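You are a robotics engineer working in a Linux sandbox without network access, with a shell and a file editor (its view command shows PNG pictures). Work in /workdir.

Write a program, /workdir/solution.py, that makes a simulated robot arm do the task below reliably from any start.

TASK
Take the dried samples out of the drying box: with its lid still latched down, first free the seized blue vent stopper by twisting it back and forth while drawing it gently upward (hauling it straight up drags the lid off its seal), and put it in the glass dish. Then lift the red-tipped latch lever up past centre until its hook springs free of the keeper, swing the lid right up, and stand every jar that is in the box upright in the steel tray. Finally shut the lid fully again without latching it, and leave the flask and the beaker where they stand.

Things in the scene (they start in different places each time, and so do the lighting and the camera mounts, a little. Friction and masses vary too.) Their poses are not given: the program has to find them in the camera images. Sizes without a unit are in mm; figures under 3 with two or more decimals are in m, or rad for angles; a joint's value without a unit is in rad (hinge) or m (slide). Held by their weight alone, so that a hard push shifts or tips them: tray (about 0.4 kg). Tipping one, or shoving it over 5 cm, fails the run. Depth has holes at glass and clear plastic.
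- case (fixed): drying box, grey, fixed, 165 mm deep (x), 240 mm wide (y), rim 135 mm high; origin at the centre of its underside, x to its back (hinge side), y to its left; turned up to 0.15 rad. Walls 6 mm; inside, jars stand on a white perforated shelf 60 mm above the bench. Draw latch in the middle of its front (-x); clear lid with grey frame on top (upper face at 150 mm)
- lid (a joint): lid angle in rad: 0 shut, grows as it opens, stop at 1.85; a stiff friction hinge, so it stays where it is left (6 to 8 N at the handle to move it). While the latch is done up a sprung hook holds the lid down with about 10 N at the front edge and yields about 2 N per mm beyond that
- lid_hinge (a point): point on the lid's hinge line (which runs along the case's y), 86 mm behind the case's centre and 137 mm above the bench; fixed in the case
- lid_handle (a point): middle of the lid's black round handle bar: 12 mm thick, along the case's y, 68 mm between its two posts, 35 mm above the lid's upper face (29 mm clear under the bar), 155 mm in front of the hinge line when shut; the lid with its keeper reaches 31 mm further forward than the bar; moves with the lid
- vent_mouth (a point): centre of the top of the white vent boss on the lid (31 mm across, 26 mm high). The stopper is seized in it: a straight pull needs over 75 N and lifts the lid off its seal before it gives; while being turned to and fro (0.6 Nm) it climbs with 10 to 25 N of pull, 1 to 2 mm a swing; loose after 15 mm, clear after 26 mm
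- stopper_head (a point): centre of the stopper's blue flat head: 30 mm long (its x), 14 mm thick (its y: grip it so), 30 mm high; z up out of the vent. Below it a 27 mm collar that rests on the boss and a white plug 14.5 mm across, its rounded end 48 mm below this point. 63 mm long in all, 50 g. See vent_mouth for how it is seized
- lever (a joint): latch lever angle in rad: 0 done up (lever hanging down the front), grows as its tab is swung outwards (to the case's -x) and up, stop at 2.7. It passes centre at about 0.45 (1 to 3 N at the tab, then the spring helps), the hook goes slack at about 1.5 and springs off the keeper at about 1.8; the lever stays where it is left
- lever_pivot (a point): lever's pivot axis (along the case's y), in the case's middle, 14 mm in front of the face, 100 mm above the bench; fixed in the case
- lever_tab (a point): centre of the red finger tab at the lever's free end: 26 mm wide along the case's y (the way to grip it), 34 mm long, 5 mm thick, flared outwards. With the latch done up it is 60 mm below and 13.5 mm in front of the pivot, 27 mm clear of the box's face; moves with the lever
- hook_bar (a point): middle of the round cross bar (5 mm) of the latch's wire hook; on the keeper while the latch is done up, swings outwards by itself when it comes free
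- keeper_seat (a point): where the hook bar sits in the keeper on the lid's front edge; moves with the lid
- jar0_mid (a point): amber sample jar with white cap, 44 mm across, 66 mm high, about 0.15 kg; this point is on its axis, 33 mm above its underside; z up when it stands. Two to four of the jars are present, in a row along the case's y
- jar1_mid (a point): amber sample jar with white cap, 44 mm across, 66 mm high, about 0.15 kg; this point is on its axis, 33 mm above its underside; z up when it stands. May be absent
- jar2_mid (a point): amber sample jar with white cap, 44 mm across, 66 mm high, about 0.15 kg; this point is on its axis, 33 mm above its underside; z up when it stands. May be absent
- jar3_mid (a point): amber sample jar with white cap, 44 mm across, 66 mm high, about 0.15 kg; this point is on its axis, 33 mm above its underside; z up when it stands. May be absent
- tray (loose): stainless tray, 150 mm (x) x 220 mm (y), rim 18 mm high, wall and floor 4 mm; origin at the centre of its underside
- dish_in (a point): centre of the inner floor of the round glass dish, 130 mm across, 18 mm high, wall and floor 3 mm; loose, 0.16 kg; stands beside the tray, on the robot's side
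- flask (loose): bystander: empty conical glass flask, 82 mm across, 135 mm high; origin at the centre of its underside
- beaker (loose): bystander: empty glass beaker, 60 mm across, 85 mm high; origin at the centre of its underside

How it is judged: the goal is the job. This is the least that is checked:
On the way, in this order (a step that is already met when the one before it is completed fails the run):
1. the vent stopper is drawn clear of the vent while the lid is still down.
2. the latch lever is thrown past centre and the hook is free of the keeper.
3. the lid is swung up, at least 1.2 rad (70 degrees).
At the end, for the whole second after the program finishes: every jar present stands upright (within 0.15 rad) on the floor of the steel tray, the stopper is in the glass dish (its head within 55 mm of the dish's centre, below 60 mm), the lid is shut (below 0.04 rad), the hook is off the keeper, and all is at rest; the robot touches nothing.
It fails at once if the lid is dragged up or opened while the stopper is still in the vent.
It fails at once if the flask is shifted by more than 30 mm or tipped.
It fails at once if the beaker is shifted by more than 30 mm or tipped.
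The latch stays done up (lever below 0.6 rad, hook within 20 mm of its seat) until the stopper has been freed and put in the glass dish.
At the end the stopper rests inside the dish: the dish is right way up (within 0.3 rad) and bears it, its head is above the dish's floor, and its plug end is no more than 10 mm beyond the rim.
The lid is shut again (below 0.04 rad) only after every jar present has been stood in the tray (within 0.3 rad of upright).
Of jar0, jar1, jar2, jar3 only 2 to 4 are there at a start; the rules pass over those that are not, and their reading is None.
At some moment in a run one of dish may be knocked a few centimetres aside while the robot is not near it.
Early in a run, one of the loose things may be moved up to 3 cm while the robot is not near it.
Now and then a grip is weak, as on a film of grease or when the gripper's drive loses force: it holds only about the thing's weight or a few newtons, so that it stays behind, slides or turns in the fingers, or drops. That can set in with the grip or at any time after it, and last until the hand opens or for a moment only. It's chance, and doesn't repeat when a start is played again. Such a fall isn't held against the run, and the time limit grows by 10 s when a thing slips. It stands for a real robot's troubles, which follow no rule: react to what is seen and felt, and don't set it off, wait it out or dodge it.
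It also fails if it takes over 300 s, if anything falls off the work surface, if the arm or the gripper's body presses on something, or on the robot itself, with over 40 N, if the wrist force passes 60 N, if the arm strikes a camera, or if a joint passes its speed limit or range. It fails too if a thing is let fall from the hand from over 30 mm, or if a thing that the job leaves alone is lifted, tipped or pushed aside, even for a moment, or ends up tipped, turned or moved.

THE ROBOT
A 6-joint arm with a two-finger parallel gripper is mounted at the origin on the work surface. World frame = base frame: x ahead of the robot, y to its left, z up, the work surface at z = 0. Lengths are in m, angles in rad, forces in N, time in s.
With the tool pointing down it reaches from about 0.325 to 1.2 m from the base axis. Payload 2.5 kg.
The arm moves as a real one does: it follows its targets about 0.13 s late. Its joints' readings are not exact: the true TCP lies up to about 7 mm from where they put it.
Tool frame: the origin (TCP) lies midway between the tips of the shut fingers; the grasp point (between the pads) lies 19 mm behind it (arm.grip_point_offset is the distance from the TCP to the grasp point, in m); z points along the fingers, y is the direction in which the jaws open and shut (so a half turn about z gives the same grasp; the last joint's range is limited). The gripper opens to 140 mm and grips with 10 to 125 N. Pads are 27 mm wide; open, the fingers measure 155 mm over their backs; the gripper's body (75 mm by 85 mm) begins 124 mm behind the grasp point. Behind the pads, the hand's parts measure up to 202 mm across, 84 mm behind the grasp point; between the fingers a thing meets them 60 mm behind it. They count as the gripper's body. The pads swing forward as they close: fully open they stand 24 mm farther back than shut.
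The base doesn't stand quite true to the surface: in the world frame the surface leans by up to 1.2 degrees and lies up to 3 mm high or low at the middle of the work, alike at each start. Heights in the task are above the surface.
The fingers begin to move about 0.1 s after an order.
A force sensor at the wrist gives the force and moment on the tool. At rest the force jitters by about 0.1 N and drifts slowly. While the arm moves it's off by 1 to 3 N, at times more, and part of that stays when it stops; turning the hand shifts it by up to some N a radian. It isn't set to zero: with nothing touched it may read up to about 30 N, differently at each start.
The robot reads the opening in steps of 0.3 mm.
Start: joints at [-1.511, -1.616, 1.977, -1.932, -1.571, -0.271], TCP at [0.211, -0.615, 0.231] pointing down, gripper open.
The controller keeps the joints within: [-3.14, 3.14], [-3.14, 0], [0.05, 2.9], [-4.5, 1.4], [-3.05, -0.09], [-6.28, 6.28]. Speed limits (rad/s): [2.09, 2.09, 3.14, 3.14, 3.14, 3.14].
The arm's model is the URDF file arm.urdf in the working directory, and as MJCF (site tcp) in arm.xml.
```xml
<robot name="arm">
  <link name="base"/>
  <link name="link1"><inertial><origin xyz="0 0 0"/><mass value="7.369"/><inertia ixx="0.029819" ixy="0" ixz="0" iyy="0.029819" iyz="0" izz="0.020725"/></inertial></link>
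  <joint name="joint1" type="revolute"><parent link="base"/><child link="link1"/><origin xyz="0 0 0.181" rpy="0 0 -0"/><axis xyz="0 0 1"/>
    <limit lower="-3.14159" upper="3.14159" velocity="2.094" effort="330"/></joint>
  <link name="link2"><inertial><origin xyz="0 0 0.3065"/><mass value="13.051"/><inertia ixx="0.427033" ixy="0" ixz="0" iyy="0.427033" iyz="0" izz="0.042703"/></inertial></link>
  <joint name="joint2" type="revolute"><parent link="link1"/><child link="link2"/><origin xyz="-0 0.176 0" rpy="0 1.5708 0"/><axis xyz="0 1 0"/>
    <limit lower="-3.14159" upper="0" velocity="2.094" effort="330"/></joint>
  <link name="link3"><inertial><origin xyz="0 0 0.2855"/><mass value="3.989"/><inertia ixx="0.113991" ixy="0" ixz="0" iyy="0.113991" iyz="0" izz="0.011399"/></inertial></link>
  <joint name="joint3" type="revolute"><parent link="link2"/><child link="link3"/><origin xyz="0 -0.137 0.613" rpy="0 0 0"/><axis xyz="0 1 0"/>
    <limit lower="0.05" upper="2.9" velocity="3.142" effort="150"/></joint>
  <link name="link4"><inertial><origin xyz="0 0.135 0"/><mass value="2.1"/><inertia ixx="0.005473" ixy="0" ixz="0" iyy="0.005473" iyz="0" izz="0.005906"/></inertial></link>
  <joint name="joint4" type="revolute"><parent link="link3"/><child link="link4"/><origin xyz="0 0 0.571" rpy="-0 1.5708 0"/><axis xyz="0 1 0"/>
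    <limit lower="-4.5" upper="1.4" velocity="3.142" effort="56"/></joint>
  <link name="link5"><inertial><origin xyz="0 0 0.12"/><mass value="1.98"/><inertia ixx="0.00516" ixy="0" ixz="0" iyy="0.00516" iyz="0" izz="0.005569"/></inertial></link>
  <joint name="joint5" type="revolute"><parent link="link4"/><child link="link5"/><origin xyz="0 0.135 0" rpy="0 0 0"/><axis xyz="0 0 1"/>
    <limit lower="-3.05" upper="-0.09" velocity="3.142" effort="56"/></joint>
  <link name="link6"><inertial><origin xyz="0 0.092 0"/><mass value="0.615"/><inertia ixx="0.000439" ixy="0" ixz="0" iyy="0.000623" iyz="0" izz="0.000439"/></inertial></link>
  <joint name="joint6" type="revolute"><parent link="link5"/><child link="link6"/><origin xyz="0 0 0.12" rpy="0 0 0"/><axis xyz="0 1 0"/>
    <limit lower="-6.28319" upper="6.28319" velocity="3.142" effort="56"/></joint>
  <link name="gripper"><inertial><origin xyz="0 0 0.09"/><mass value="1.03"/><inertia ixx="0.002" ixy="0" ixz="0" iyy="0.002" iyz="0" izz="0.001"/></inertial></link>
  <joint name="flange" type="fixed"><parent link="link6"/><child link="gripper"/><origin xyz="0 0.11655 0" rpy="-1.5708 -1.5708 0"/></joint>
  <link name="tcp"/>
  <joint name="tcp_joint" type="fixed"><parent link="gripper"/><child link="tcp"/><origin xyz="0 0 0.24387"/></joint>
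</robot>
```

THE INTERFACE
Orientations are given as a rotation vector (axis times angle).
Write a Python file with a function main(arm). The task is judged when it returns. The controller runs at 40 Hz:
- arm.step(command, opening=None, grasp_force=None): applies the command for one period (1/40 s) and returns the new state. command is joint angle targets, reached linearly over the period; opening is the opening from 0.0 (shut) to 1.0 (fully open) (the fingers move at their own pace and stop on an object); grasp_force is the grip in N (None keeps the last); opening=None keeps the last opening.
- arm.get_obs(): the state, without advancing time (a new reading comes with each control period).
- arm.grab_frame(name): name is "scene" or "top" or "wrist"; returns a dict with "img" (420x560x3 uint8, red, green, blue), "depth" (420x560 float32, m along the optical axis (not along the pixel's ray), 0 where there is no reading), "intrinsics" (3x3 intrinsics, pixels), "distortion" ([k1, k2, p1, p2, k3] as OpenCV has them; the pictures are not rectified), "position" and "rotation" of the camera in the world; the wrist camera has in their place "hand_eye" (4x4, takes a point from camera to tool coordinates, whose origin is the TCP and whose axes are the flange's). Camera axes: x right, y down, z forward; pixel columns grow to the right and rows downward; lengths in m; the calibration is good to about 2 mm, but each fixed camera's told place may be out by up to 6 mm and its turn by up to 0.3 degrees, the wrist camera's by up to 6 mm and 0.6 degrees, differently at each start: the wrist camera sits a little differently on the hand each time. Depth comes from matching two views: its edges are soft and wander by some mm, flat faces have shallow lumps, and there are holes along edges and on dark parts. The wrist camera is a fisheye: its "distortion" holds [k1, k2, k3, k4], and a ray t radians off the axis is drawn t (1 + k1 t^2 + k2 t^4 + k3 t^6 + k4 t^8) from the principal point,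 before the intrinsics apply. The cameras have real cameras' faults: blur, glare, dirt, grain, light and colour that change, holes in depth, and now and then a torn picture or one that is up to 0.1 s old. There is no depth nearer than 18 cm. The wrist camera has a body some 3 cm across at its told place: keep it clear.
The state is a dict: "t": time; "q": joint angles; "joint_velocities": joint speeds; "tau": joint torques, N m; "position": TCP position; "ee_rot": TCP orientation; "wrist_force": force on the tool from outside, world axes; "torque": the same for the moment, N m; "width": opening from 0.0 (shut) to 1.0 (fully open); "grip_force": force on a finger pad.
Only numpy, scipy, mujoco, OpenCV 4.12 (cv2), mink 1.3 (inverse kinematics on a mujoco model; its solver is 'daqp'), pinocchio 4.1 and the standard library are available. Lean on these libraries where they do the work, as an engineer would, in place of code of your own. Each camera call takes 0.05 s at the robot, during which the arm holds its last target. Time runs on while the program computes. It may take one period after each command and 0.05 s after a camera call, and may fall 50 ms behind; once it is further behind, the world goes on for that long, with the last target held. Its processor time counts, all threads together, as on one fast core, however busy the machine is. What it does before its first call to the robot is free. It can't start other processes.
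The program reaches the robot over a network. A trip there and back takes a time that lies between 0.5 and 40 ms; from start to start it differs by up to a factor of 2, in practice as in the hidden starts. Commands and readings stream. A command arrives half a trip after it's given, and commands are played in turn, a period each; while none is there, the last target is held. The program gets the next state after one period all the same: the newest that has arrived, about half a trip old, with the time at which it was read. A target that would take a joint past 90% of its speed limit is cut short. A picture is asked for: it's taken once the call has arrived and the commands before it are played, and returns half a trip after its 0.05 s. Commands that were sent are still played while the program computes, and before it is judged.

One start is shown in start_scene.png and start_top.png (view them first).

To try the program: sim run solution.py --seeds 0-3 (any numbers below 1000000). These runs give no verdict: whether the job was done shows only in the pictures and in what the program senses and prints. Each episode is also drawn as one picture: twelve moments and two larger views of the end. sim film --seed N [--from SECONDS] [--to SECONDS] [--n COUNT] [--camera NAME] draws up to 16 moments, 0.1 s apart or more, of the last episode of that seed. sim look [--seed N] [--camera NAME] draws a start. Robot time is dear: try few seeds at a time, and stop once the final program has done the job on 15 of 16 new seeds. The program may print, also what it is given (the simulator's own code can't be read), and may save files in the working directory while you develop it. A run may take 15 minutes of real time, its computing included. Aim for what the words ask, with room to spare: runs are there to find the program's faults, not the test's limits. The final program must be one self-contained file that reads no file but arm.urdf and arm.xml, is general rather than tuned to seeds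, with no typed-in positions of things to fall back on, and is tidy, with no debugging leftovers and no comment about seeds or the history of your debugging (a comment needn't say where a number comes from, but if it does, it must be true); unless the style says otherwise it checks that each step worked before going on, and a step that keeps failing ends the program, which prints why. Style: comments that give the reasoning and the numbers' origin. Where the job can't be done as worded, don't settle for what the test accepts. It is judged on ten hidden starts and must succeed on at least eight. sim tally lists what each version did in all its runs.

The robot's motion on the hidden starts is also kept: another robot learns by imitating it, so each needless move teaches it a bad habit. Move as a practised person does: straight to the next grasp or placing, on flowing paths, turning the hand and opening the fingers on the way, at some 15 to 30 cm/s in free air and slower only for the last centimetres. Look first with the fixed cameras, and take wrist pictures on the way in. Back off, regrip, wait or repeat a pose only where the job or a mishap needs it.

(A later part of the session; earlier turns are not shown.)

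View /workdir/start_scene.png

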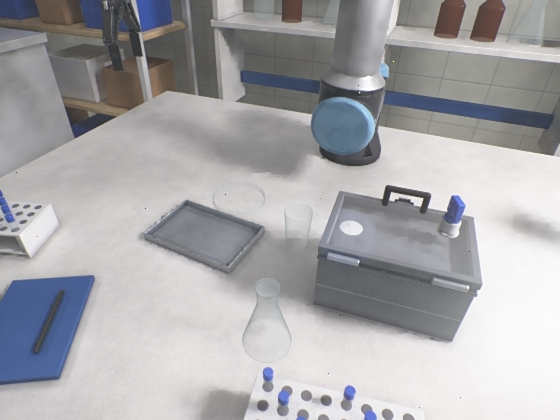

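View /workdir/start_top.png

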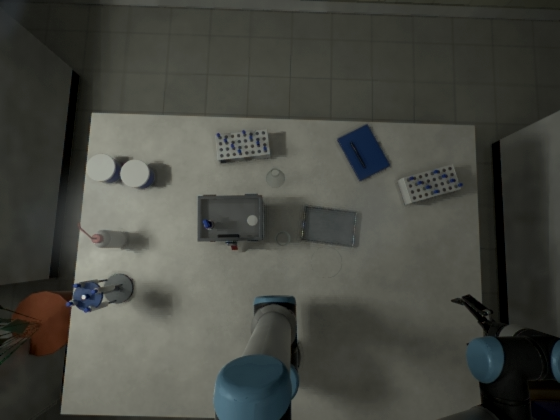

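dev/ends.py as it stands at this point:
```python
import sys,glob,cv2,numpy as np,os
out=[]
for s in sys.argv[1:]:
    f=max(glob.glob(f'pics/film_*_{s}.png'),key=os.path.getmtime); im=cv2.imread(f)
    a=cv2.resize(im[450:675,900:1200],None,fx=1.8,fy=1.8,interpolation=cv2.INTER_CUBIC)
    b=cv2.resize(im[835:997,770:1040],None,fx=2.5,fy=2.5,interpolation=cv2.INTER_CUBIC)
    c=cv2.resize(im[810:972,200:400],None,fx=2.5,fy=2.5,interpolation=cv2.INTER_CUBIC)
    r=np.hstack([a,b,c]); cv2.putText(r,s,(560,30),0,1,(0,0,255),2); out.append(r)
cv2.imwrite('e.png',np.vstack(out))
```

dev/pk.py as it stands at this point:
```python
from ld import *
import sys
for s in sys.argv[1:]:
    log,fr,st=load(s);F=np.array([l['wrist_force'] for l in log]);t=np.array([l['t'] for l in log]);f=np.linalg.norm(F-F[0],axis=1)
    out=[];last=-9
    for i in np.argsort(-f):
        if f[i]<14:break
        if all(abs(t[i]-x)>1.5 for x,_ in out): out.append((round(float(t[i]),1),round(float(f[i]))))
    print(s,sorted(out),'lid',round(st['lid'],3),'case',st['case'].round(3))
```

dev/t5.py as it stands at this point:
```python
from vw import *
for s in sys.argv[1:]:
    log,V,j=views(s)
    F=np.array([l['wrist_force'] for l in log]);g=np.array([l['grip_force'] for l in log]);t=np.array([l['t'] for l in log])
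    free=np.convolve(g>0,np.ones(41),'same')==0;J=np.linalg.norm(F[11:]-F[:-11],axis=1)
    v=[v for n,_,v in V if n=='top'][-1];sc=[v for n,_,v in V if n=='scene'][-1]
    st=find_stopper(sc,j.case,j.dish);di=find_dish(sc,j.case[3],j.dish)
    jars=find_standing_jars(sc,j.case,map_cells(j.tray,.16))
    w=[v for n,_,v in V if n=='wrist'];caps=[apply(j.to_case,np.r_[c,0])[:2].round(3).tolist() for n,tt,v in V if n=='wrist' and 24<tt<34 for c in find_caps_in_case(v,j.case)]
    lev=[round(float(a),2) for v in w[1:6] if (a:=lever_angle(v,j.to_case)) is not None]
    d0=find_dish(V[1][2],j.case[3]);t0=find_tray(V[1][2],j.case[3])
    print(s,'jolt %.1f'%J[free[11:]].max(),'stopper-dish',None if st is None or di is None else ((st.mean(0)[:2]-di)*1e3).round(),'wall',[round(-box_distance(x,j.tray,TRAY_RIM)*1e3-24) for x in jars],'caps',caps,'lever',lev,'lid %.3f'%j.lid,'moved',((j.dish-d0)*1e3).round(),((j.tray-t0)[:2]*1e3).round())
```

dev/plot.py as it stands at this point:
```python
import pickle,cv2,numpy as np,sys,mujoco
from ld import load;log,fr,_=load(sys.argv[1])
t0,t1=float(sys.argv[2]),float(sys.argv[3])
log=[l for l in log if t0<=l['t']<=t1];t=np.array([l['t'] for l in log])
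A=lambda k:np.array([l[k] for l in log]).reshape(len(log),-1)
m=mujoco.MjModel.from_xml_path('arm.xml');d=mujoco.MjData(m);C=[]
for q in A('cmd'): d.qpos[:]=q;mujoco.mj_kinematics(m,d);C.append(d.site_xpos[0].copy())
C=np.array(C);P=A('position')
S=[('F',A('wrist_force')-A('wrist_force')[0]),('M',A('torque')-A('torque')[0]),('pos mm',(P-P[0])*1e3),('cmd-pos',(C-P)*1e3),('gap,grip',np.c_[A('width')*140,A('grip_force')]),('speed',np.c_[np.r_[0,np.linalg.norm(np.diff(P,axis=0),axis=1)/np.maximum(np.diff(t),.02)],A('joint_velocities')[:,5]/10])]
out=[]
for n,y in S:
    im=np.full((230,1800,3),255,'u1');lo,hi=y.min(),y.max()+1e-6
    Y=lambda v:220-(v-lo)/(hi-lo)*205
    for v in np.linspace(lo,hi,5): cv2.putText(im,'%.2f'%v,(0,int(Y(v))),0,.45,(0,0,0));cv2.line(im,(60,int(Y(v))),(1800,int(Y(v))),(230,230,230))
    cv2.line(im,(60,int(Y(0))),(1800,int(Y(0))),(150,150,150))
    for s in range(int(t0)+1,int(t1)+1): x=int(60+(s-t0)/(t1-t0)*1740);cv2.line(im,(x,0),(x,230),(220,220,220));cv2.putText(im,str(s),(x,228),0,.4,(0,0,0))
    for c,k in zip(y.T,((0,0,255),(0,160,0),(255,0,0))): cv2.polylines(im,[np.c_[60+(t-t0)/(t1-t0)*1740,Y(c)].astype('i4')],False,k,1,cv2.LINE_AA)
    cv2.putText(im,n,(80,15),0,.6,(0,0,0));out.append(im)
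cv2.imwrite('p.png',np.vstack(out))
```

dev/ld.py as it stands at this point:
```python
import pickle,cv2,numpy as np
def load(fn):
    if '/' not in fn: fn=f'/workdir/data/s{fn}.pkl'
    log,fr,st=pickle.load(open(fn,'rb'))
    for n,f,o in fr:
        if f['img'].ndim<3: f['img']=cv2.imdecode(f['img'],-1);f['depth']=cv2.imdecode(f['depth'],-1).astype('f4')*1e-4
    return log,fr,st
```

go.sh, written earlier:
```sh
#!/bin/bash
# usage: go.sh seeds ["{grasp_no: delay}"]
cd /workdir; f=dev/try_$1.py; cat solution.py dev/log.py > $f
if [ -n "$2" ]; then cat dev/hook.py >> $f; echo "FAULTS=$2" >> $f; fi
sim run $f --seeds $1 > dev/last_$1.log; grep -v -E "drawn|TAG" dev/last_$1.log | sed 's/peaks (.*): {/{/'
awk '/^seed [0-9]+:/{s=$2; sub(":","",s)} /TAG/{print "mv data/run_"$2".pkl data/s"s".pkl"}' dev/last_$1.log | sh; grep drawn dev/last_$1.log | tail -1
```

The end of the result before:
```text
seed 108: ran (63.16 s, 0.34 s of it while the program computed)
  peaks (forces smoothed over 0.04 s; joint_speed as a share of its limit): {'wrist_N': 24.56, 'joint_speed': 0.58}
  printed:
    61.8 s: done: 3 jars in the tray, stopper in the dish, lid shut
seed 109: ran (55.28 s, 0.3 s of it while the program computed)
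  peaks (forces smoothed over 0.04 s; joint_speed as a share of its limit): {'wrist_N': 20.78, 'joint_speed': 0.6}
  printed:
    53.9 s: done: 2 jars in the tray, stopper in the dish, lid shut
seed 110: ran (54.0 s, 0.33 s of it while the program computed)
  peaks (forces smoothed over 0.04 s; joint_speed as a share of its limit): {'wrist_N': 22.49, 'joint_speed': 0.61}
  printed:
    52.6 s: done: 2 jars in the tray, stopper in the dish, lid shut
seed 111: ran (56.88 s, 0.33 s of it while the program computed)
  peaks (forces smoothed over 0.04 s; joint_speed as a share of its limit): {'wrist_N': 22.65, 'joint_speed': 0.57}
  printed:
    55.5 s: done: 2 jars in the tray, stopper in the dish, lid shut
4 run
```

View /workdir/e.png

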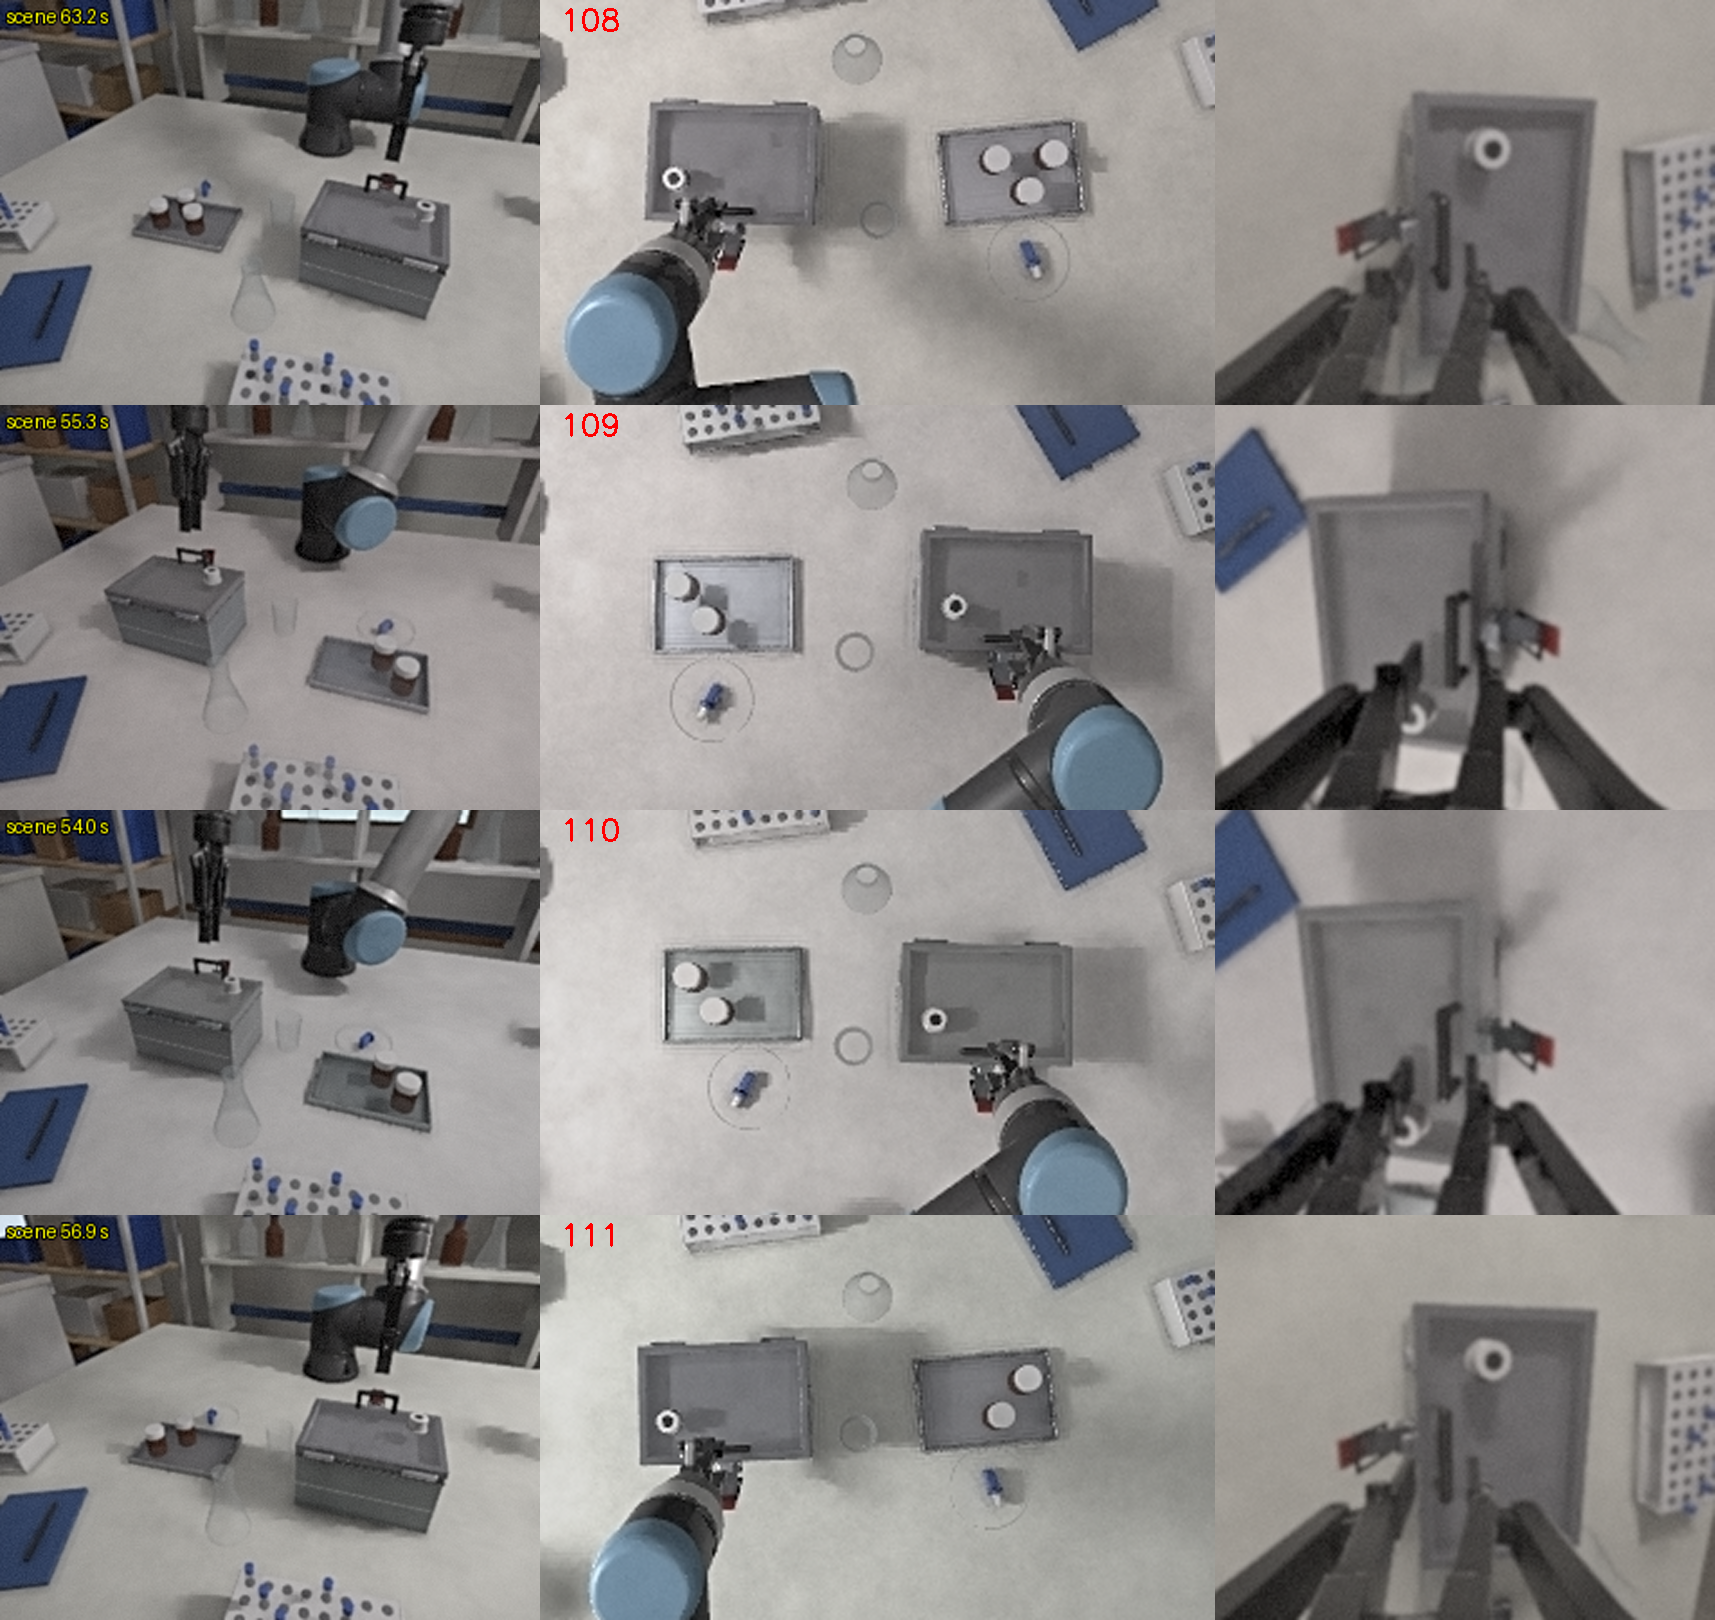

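```bash
cd /workdir && sim run solution.py --seeds 112-115 | grep -v drawn; python dev/ends.py 112 113 114 115; sim tally | tail -8; md5sum solution.py
```

View /workdir/e.png

```text
seed 112: ran (71.51 s, 0.4 s of it while the program computed)
  peaks (forces smoothed over 0.04 s; joint_speed as a share of its limit): {'wrist_N': 42.09, 'joint_speed': 0.58}
  printed:
    7.6 s: trying to put the stopper in the dish: the grip went slack
    70.2 s: done: 4 jars in the tray, stopper in the dish, lid shut
seed 113: ran (60.29 s, 0.34 s of it while the program computed)
  peaks (forces smoothed over 0.04 s; joint_speed as a share of its limit): {'wrist_N': 22.58, 'joint_speed': 0.57}
  printed:
    58.9 s: done: 3 jars in the tray, stopper in the dish, lid shut
seed 114: ran (59.22 s, 0.36 s of it while the program computed)
  peaks (forces smoothed over 0.04 s; joint_speed as a share of its limit): {'wrist_N': 23.01, 'joint_speed': 0.67}
  printed:
    6.3 s: trying to put the stopper in the dish: the grip went slack
    57.9 s: done: 2 jars in the tray, stopper in the dish, lid shut
seed 115: ran (64.33 s, 0.33 s of it while the program computed)
  peaks (forces smoothed over 0.04 s; joint_speed as a share of its limit): {'wrist_N': 23.04, 'joint_speed': 0.61}
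  printed:
    6.2 s: trying to put the stopper in the dish: the grip went slack
    63.0 s: done: 3 jars in the tray, stopper in the dish, lid shut
4 run
version 18, dev/try_13.py: 1 runs, on seeds 13; peak wrist force 23 N, highest fall 170 mm, largest shift of a thing to be left alone 8 mm
version 19, dev/try_20-27.py: 8 runs, on seeds 20-27; peak wrist force 24 N, highest fall 235 mm, largest shift of a thing to be left alone 0 mm
version 20, dev/try_21.py: 2 runs, on seeds 21,26; peak wrist force 30 N, highest fall 6 mm, largest shift of a thing to be left alone 0 mm
version 21, dev/early.py: 1 runs, on seeds 20; peak wrist force 44 N, highest fall 6 mm, largest shift of a thing to be left alone 0 mm
version 22, dev/try_11.py: 1 runs, on seeds 11; peak wrist force 19 N, highest fall 72 mm, largest shift of a thing to be left alone 0 mm
version 23, dev/try_11.py: 1 runs, on seeds 11; peak wrist force 23 N, highest fall 72 mm, largest shift of a thing to be left alone 0 mm
version 24, solution.py as it stands: 16 runs, on seeds 100-115; peak wrist force 42 N, highest fall 12 mm, largest shift of a thing to be left alone 0 mm
version 25, dev/cut.py: 2 runs, on seeds 103,106; peak wrist force 29 N, highest fall 0 mm, largest shift of a thing to be left alone 0 mm
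04ba04e833a569adec2b87439ed247c4  solution.py
```

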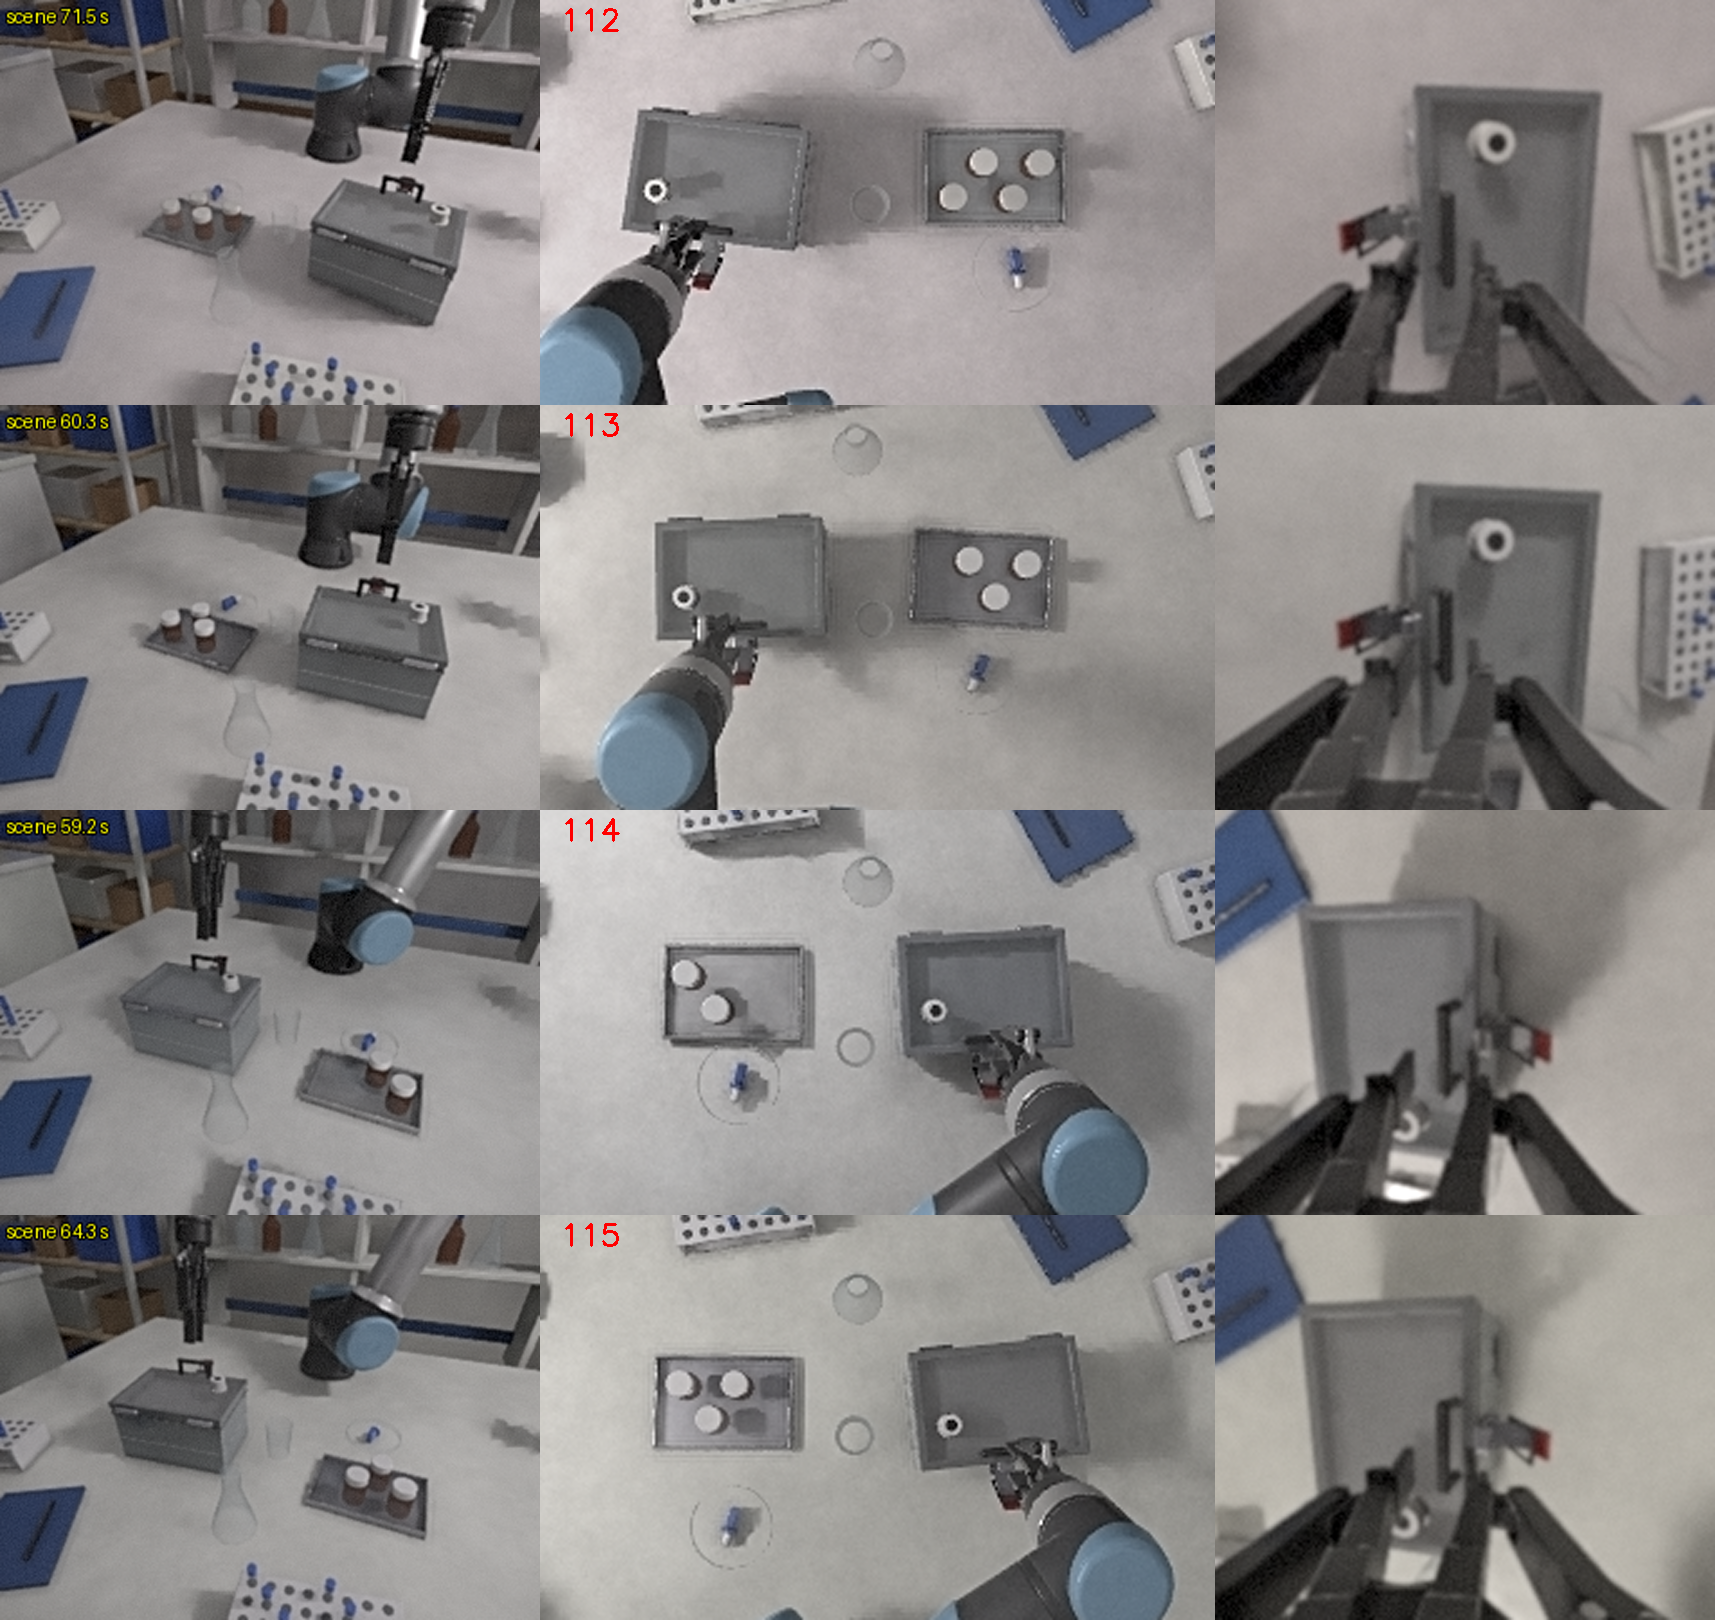

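```bash
cd /workdir && dev/go.sh 112; python dev/pk.py 112; python dev/t5.py 112; grep -n -i -E "seed|debug|TODO|open\(|pickle|print" solution.py; md5sum solution.py
```

```text
seed 112: ran (75.22 s, 0.62 s of it while the program computed)
  {'wrist_N': 23.27, 'joint_speed': 0.58}
  printed:
    7.6 s: trying to put the stopper in the dish: the grip went slack
    11.4 s: trying to put the stopper in the dish: the grip went slack
    73.4 s: done: 4 jars in the tray, stopper in the dish, lid shut
1 run
seed 112 drawn, picture: /workdir/pics/film_66_112.png
112 [(15.6, 25), (32.0, 19), (46.1, 16), (49.8, 15), (57.0, 14), (64.5, 18), (72.5, 27)] lid 0 case [ 0.533  0.216 -0.145  0.001]
112 jolt 6.4 stopper-dish [16.  2.] wall [10, 25, 26, 20] caps [[0.008, -0.078], [0.008, -0.078]] lever [-0.01] lid 0.000 moved [  6. -21.] [-0. -0.]
433:def footprint(points):
455:    centre, yaw, (length, width) = footprint(p[np.abs(p[:, 2] - top) < 0.005])
779:        print(f"{self.hand.obs['t']:.1f} s: {text}")
1108:        centre, yaw, _ = footprint(found)
1496:        print(f"Stopped: {reason}")
04ba04e833a569adec2b87439ed247c4  solution.py
```

```bash
cd /workdir && python dev/plot.py 112 5.5 17; cd dev; python - <<'E'
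import os; os.chdir('..'); import sys; sys.path.insert(0,'dev')
from ld import load
import numpy as np
for s,ts in (('112',((5.8,6.8),(9.6,10.6))),('21',((5.9,6.8),))):
  log,_,_=load(s)
  for a,b in ts:
    print()
    for l in log:
        if a<l['t']<b: print('%.3f gap %.1f pad %.1f'%(l['t'],l['width']*140,l['grip_force']),l['op'],l['gf'],'q6 %.3f'%l['q'][5],'z %.1f'%(l['position'][2]*1e3),(l['wrist_force']-log[0]['wrist_force']).round(0),(l['torque']-log[0]['torque']).round(2))
E
```

View /workdir/p.png

```text

5.808 gap 50.0 pad 0.0 0.021428571428571425 10 q6 0.625 z 192.8 [ 0.  0. -0.] [ 0.33 -0.07  0.45]
5.833 gap 50.0 pad 0.0 0.021428571428571425 10 q6 0.625 z 192.8 [ 0.  0. -0.] [ 0.34 -0.07  0.45]
5.858 gap 45.9 pad 0.0 0.021428571428571425 10 q6 0.625 z 192.8 [ 0.  0. -0.] [ 0.33 -0.07  0.45]
5.883 gap 40.0 pad 0.0 0.021428571428571425 10 q6 0.625 z 192.7 [ 0. -0.  0.] [ 0.33 -0.06  0.46]
5.908 gap 33.9 pad 0.0 0.021428571428571425 10 q6 0.625 z 192.7 [0. 0. 0.] [ 0.33 -0.06  0.45]
5.933 gap 27.8 pad 0.0 0.021428571428571425 10 q6 0.625 z 192.7 [0. 0. 0.] [ 0.33 -0.06  0.44]
5.958 gap 21.4 pad 0.0 0.021428571428571425 10 q6 0.625 z 192.7 [0. 0. 0.] [ 0.33 -0.07  0.45]
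5.983 gap 15.3 pad 0.0 0.021428571428571425 10 q6 0.625 z 192.7 [0. 0. 0.] [ 0.33 -0.07  0.45]
6.008 gap 13.3 pad 12.9 0.021428571428571425 10 q6 0.625 z 192.8 [-0.  0. -0.] [0.42 0.17 0.55]
6.033 gap 11.4 pad 62.5 0.0 60 q6 0.625 z 192.9 [-3. -1.  4.] [-0.01  1.28  0.53]
6.058 gap 11.4 pad 62.8 0.0 60 q6 0.625 z 192.9 [-2. -0.  4.] [0.22 0.78 0.52]
6.083 gap 11.4 pad 62.9 0.0 60 q6 0.625 z 192.9 [-2. -0.  5.] [0.25 0.68 0.52]
6.108 gap 11.4 pad 62.9 0.0 60 q6 0.625 z 192.9 [-2. -0.  4.] [0.25 0.68 0.52]
6.133 gap 11.4 pad 62.9 None None q6 0.625 z 192.9 [-2. -0.  5.] [0.25 0.67 0.52]
6.158 gap 11.4 pad 62.9 None None q6 0.625 z 193.0 [-2. -0.  4.] [0.26 0.64 0.52]
6.183 gap 11.4 pad 62.5 None None q6 0.625 z 193.0 [-0. -0.  2.] [0.24 0.13 0.52]
6.208 gap 11.4 pad 62.6 None None q6 0.625 z 193.0 [-0.  0.  1.] [ 0.42 -0.08  0.5 ]
6.233 gap 11.4 pad 62.2 None None q6 0.624 z 193.0 [ 1.  1. -2.] [ 0.51 -0.43  0.47]
6.258 gap 12.8 pad 29.2 None None q6 0.620 z 193.1 [ 1.  1. -2.] [ 0.66 -0.34  0.42]
6.283 gap 13.3 pad 13.3 None None q6 0.612 z 193.2 [ 0.  1. -1.] [ 0.75 -0.27  0.33]
6.308 gap 13.9 pad 6.5 None None q6 0.598 z 193.3 [0. 1. 0.] [ 0.67 -0.2   0.3 ]
6.333 gap 14.5 pad 4.5 None None q6 0.577 z 193.5 [-0.  1. -0.] [ 0.57 -0.15  0.34]
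6.358 gap 15.3 pad 3.8 None None q6 0.549 z 193.7 [ 0.  1. -1.] [ 0.55 -0.15  0.36]
6.383 gap 16.1 pad 3.7 None None q6 0.515 z 193.9 [-0.  1. -1.] [ 0.53 -0.12  0.38]
6.408 gap 17.2 pad 3.8 None None q6 0.477 z 194.0 [-0.  1. -1.] [ 0.52 -0.11  0.41]
6.433 gap 18.3 pad 3.7 None None q6 0.439 z 194.2 [-1.  1. -1.] [0.57 0.14 0.44]
6.458 gap 19.2 pad 3.6 None None q6 0.405 z 194.3 [-1.  0. -1.] [0.47 0.2  0.46]
6.483 gap 20.0 pad 3.7 None None q6 0.375 z 194.4 [-0.  0. -0.] [ 0.44 -0.03  0.47]
6.508 gap 20.6 pad 3.6 None None q6 0.349 z 194.5 [-0. -0. -1.] [ 0.45 -0.04  0.49]
6.533 gap 21.1 pad 3.7 None None q6 0.327 z 194.6 [-0. -0. -0.] [ 0.44 -0.02  0.5 ]
6.558 gap 21.7 pad 3.7 0.35714285714285715 None q6 0.310 z 194.6 [-0.  1.  0.] [ 0.43 -0.01  0.5 ]
6.583 gap 22.0 pad 3.7 0.35714285714285715 None q6 0.296 z 194.7 [-0.  0. -0.] [ 0.44 -0.02  0.51]
6.608 gap 22.2 pad 3.7 0.35714285714285715 None q6 0.286 z 194.7 [-0. -0.  0.] [ 0.44 -0.02  0.52]
6.633 gap 22.5 pad 3.7 0.35714285714285715 None q6 0.278 z 194.7 [-0.  0. -0.] [ 0.44 -0.02  0.53]
6.658 gap 26.4 pad 0.0 0.35714285714285715 None q6 0.273 z 194.8 [-0.  1. -0.] [ 0.45 -0.02  0.6 ]
6.683 gap 32.2 pad 0.0 0.35714285714285715 None q6 0.269 z 194.8 [-0.  0. -0.] [ 0.46 -0.02  0.61]
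6.708 gap 38.6 pad 0.0 0.35714285714285715 None q6 0.267 z 194.8 [-0. -0. -0.] [ 0.45 -0.01  0.61]
6.733 gap 44.8 pad 0.0 0.35714285714285715 None q6 0.265 z 194.8 [ 0.  0. -0.] [ 0.46 -0.02  0.61]
6.758 gap 48.9 pad 0.0 None None q6 0.264 z 194.8 [ 0.  0. -0.] [ 0.46 -0.01  0.61]
6.783 gap 49.8 pad 0.0 None None q6 0.263 z 194.8 [-0. -0. -0.] [ 0.46 -0.01  0.61]

9.617 gap 50.0 pad 0.0 0.021428571428571425 10 q6 0.622 z 192.7 [ 0. -0. -0.] [ 0.33 -0.07  0.45]
9.642 gap 45.9 pad 0.0 0.021428571428571425 10 q6 0.622 z 192.7 [ 0. -0. -0.] [ 0.33 -0.06  0.46]
9.667 gap 40.0 pad 0.0 0.021428571428571425 10 q6 0.622 z 192.7 [ 0. -0. -0.] [ 0.33 -0.07  0.46]
9.692 gap 33.9 pad 0.0 0.021428571428571425 10 q6 0.622 z 192.7 [ 0. -0.  0.] [ 0.33 -0.07  0.46]
9.717 gap 27.8 pad 0.0 0.021428571428571425 10 q6 0.622 z 192.7 [ 0. -0. -0.] [ 0.33 -0.07  0.45]
9.742 gap 21.4 pad 0.0 0.021428571428571425 10 q6 0.622 z 192.7 [ 0. -0.  0.] [ 0.33 -0.08  0.45]
9.767 gap 15.3 pad 0.0 0.021428571428571425 10 q6 0.622 z 192.7 [ 0. -0.  0.] [ 0.33 -0.07  0.45]
9.792 gap 13.3 pad 12.7 0.021428571428571425 10 q6 0.622 z 192.8 [ 0.  2. -2.] [ 1.06 -0.21  0.53]
9.817 gap 11.4 pad 62.5 0.0 60 q6 0.622 z 192.9 [-3.  0.  2.] [0.5  0.94 0.52]
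9.842 gap 11.4 pad 62.9 0.0 60 q6 0.622 z 192.9 [-1.  1.  3.] [0.76 0.48 0.51]
9.867 gap 11.4 pad 62.9 0.0 60 q6 0.622 z 192.9 [-1.  1.  4.] [0.77 0.4  0.52]
9.892 gap 11.4 pad 62.9 0.0 60 q6 0.622 z 193.0 [-1.  1.  4.] [0.77 0.39 0.51]
9.917 gap 11.4 pad 62.9 None None q6 0.622 z 193.0 [-1.  1.  4.] [0.77 0.4  0.51]
9.942 gap 11.4 pad 62.9 None None q6 0.622 z 193.0 [-1.  1.  3.] [0.77 0.38 0.52]
9.967 gap 11.4 pad 62.7 None None q6 0.622 z 193.0 [-0.  1.  2.] [ 0.79 -0.03  0.5 ]
9.992 gap 11.4 pad 62.6 None None q6 0.622 z 193.0 [1. 1. 0.] [ 0.86 -0.25  0.49]
10.017 gap 11.4 pad 62.2 None None q6 0.621 z 193.0 [ 1.  1. -2.] [ 0.9  -0.57  0.46]
10.042 gap 12.5 pad 32.7 None None q6 0.617 z 193.1 [ 1.  2. -2.] [ 1.02 -0.53  0.4 ]
10.067 gap 12.8 pad 26.4 None None q6 0.610 z 193.2 [ 1.  2. -2.] [ 1.06 -0.47  0.32]
10.092 gap 13.1 pad 24.0 None None q6 0.596 z 193.3 [ 1.  2. -2.] [ 1.08 -0.4   0.18]
10.117 gap 13.1 pad 22.9 None None q6 0.575 z 193.4 [-0. -2. -1.] [-0.1   0.04  0.54]
10.142 gap 13.1 pad 22.8 None None q6 0.547 z 193.6 [-0.  1. -1.] [0.54 0.15 0.28]
10.167 gap 13.1 pad 22.5 None None q6 0.512 z 193.7 [ 0. -1. -2.] [-0.25  0.14  0.4 ]
10.192 gap 13.1 pad 22.5 None None q6 0.473 z 193.8 [ 1.  1. -1.] [ 0.72 -0.33  0.53]
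10.217 gap 13.1 pad 22.3 None None q6 0.432 z 194.0 [ 2.  2. -2.] [ 1.07 -0.45  0.56]
10.242 gap 13.1 pad 22.2 None None q6 0.394 z 194.2 [ 0.  1. -1.] [ 0.93 -0.26  0.55]
10.267 gap 13.1 pad 22.2 None None q6 0.359 z 194.3 [ 0.  1. -1.] [ 0.76 -0.18  0.55]
10.292 gap 13.1 pad 22.2 None None q6 0.329 z 194.4 [ 0.  1. -2.] [ 0.62 -0.12  0.56]
10.317 gap 13.1 pad 22.1 None None q6 0.303 z 194.5 [ 0. -0. -0.] [ 0.43 -0.01  0.56]
10.342 gap 13.1 pad 22.1 None None q6 0.282 z 194.5 [-0. -1. -1.] [0.28 0.04 0.58]
10.367 gap 13.1 pad 22.1 0.35714285714285715 None q6 0.266 z 194.6 [-0. -1. -1.] [0.22 0.1  0.57]
10.392 gap 13.1 pad 22.1 0.35714285714285715 None q6 0.252 z 194.6 [-1. -1. -1.] [0.16 0.11 0.57]
10.417 gap 13.1 pad 22.1 0.35714285714285715 None q6 0.242 z 194.6 [-1. -1. -1.] [0.06 0.11 0.56]
10.442 gap 13.1 pad 22.1 0.35714285714285715 None q6 0.235 z 194.7 [-0. -1. -1.] [-0.03  0.13  0.55]
10.467 gap 17.0 pad 0.0 0.35714285714285715 None q6 0.230 z 194.7 [-0.  0. -0.] [0.5  0.02 0.62]
10.492 gap 23.1 pad 0.0 0.35714285714285715 None q6 0.226 z 194.8 [ 0.  0. -0.] [ 0.47 -0.01  0.62]
10.517 gap 29.2 pad 0.0 0.35714285714285715 None q6 0.224 z 194.8 [ 0.  0. -0.] [ 0.47 -0.01  0.62]
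10.542 gap 35.3 pad 0.0 0.35714285714285715 None q6 0.222 z 194.8 [0. 0. 0.] [0.47 0.   0.62]
10.567 gap 41.7 pad 0.0 0.35714285714285715 None q6 0.221 z 194.8 [ 0.  0. -0.] [ 0.47 -0.    0.62]
10.592 gap 47.5 pad 0.0 0.35714285714285715 None q6 0.221 z 194.9 [-0.  0. -0.] [ 0.47 -0.    0.63]

5.917 gap 47.8 pad 0.0 0.021428571428571425 10 q6 0.477 z 191.7 [-0.  0.  0.] [ 0.01 -0.06 -0.32]
5.942 gap 42.3 pad 0.0 0.021428571428571425 10 q6 0.477 z 191.7 [-0.  0. -0.] [ 0.02 -0.06 -0.31]
5.967 gap 35.9 pad 0.0 0.021428571428571425 10 q6 0.477 z 191.7 [-0. -0.  0.] [ 0.02 -0.06 -0.32]
5.992 gap 29.7 pad 0.0 0.021428571428571425 10 q6 0.477 z 191.7 [-0. -0.  0.] [ 0.03 -0.06 -0.31]
6.017 gap 23.6 pad 0.0 0.021428571428571425 10 q6 0.477 z 191.7 [-0. -0.  0.] [ 0.02 -0.05 -0.32]
6.042 gap 17.2 pad 0.0 0.021428571428571425 10 q6 0.477 z 191.7 [-0. -0.  0.] [ 0.02 -0.06 -0.31]
6.067 gap 14.7 pad 11.6 0.021428571428571425 10 q6 0.477 z 191.7 [-2. -3.  3.] [-1.1   0.54 -0.51]
6.092 gap 11.4 pad 63.1 0.0 60 q6 0.477 z 191.8 [-4. -2.  8.] [-0.62  1.57 -0.3 ]
6.117 gap 11.4 pad 62.6 0.0 60 q6 0.477 z 191.9 [-2. -2.  3.] [-0.82  0.66 -0.31]
6.142 gap 11.4 pad 62.8 0.0 60 q6 0.477 z 191.9 [-2. -2.  5.] [-0.82  0.58 -0.31]
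6.167 gap 11.4 pad 62.9 0.0 60 q6 0.477 z 191.9 [-2. -2.  5.] [-0.83  0.56 -0.31]
6.192 gap 11.4 pad 62.8 None None q6 0.477 z 191.9 [-2. -2.  5.] [-0.81  0.61 -0.31]
6.217 gap 11.4 pad 62.8 None None q6 0.477 z 191.9 [-2. -2.  5.] [-0.83  0.55 -0.31]
6.242 gap 11.4 pad 63.1 None None q6 0.477 z 191.9 [-1. -2.  4.] [-0.67  0.2  -0.31]
6.267 gap 11.4 pad 62.7 None None q6 0.477 z 192.0 [-0. -2.  1.] [-0.59 -0.05 -0.32]
6.292 gap 11.4 pad 62.3 None None q6 0.476 z 192.0 [ 0. -2. -1.] [-0.52 -0.34 -0.33]
6.317 gap 13.1 pad 25.5 None None q6 0.474 z 192.1 [-0. -1. -2.] [-0.41 -0.13 -0.35]
6.342 gap 13.6 pad 11.4 None None q6 0.467 z 192.1 [-1. -1. -0.] [-0.37  0.07 -0.38]
6.367 gap 13.6 pad 7.8 None None q6 0.456 z 192.3 [-0. -1. -1.] [-0.46  0.12 -0.44]
6.392 gap 13.6 pad 6.9 None None q6 0.437 z 192.4 [-1. -0. -1.] [-0.49  0.08 -0.47]
6.417 gap 13.9 pad 6.6 None None q6 0.411 z 192.6 [-1. -1. -0.] [-0.52  0.13 -0.5 ]
6.442 gap 14.5 pad 6.4 None None q6 0.379 z 192.7 [-1. -1. -0.] [-0.47  0.04 -0.53]
6.467 gap 15.3 pad 6.3 None None q6 0.342 z 192.9 [-0. -2.  0.] [-0.48  0.09 -0.53]
6.492 gap 11.1 pad 62.9 None None q6 0.304 z 193.2 [ 3. -3. -4.] [-0.94 -1.02 -0.35]
6.517 gap 11.1 pad 63.3 None None q6 0.268 z 193.3 [ 3. -0. -4.] [ 0.04 -1.24 -0.36]
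6.542 gap 11.1 pad 63.1 None None q6 0.236 z 193.4 [ 5. -1. -6.] [-0.26 -1.97 -0.4 ]
6.567 gap 11.1 pad 62.9 None None q6 0.209 z 193.4 [ 6. -1. -8.] [-0.6  -2.47 -0.46]
6.592 gap 11.1 pad 62.8 None None q6 0.186 z 193.5 [ 8. -1. -9.] [-0.9  -2.85 -0.51]
6.617 gap 11.1 pad 63.4 0.35714285714285715 None q6 0.167 z 193.5 [ 4. -3. -4.] [-0.98 -1.81 -0.43]
6.642 gap 11.1 pad 63.2 0.35714285714285715 None q6 0.152 z 193.5 [ 3. -2. -6.] [-0.9  -1.55 -0.46]
6.667 gap 11.1 pad 63.1 0.35714285714285715 None q6 0.141 z 193.6 [ 4. -3. -5.] [-1.01 -1.54 -0.48]
6.692 gap 11.1 pad 63.1 0.35714285714285715 None q6 0.132 z 193.6 [ 3. -3. -5.] [-1.04 -1.47 -0.49]
6.717 gap 13.6 pad 13.6 0.35714285714285715 None q6 0.126 z 193.6 [ 3. -2. -6.] [-0.77 -1.34 -0.49]
6.742 gap 19.2 pad 0.0 0.35714285714285715 None q6 0.122 z 193.5 [-1.  0.  0.] [ 0.04 -0.04 -0.46]
6.767 gap 25.3 pad 0.0 0.35714285714285715 None q6 0.120 z 193.6 [-0.  0.  0.] [ 0.04 -0.08 -0.47]
6.792 gap 31.4 pad 0.0 0.35714285714285715 None q6 0.118 z 193.7 [-1. -0.  0.] [ 0.03 -0.08 -0.46]
```

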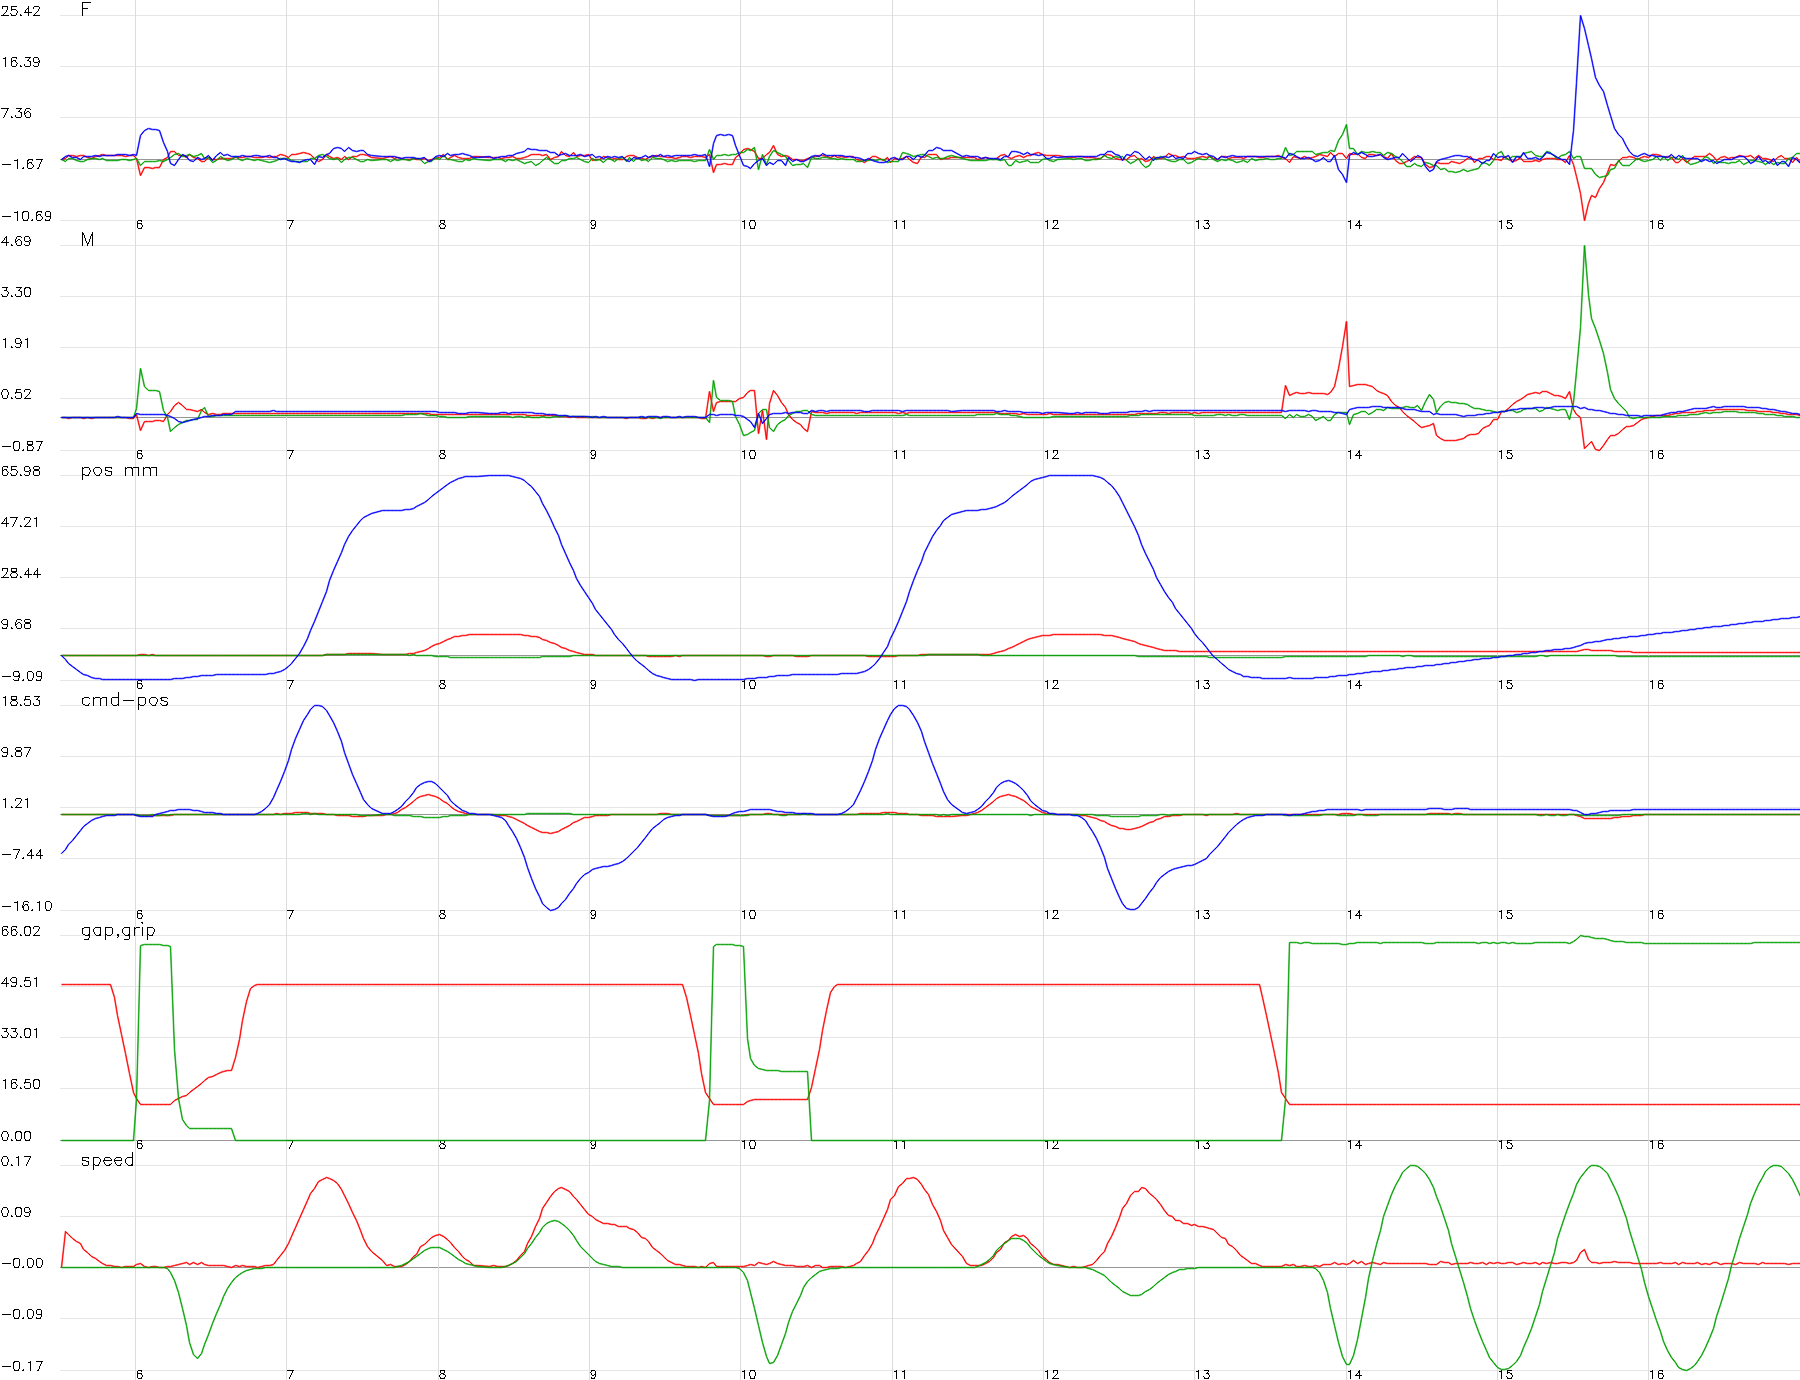

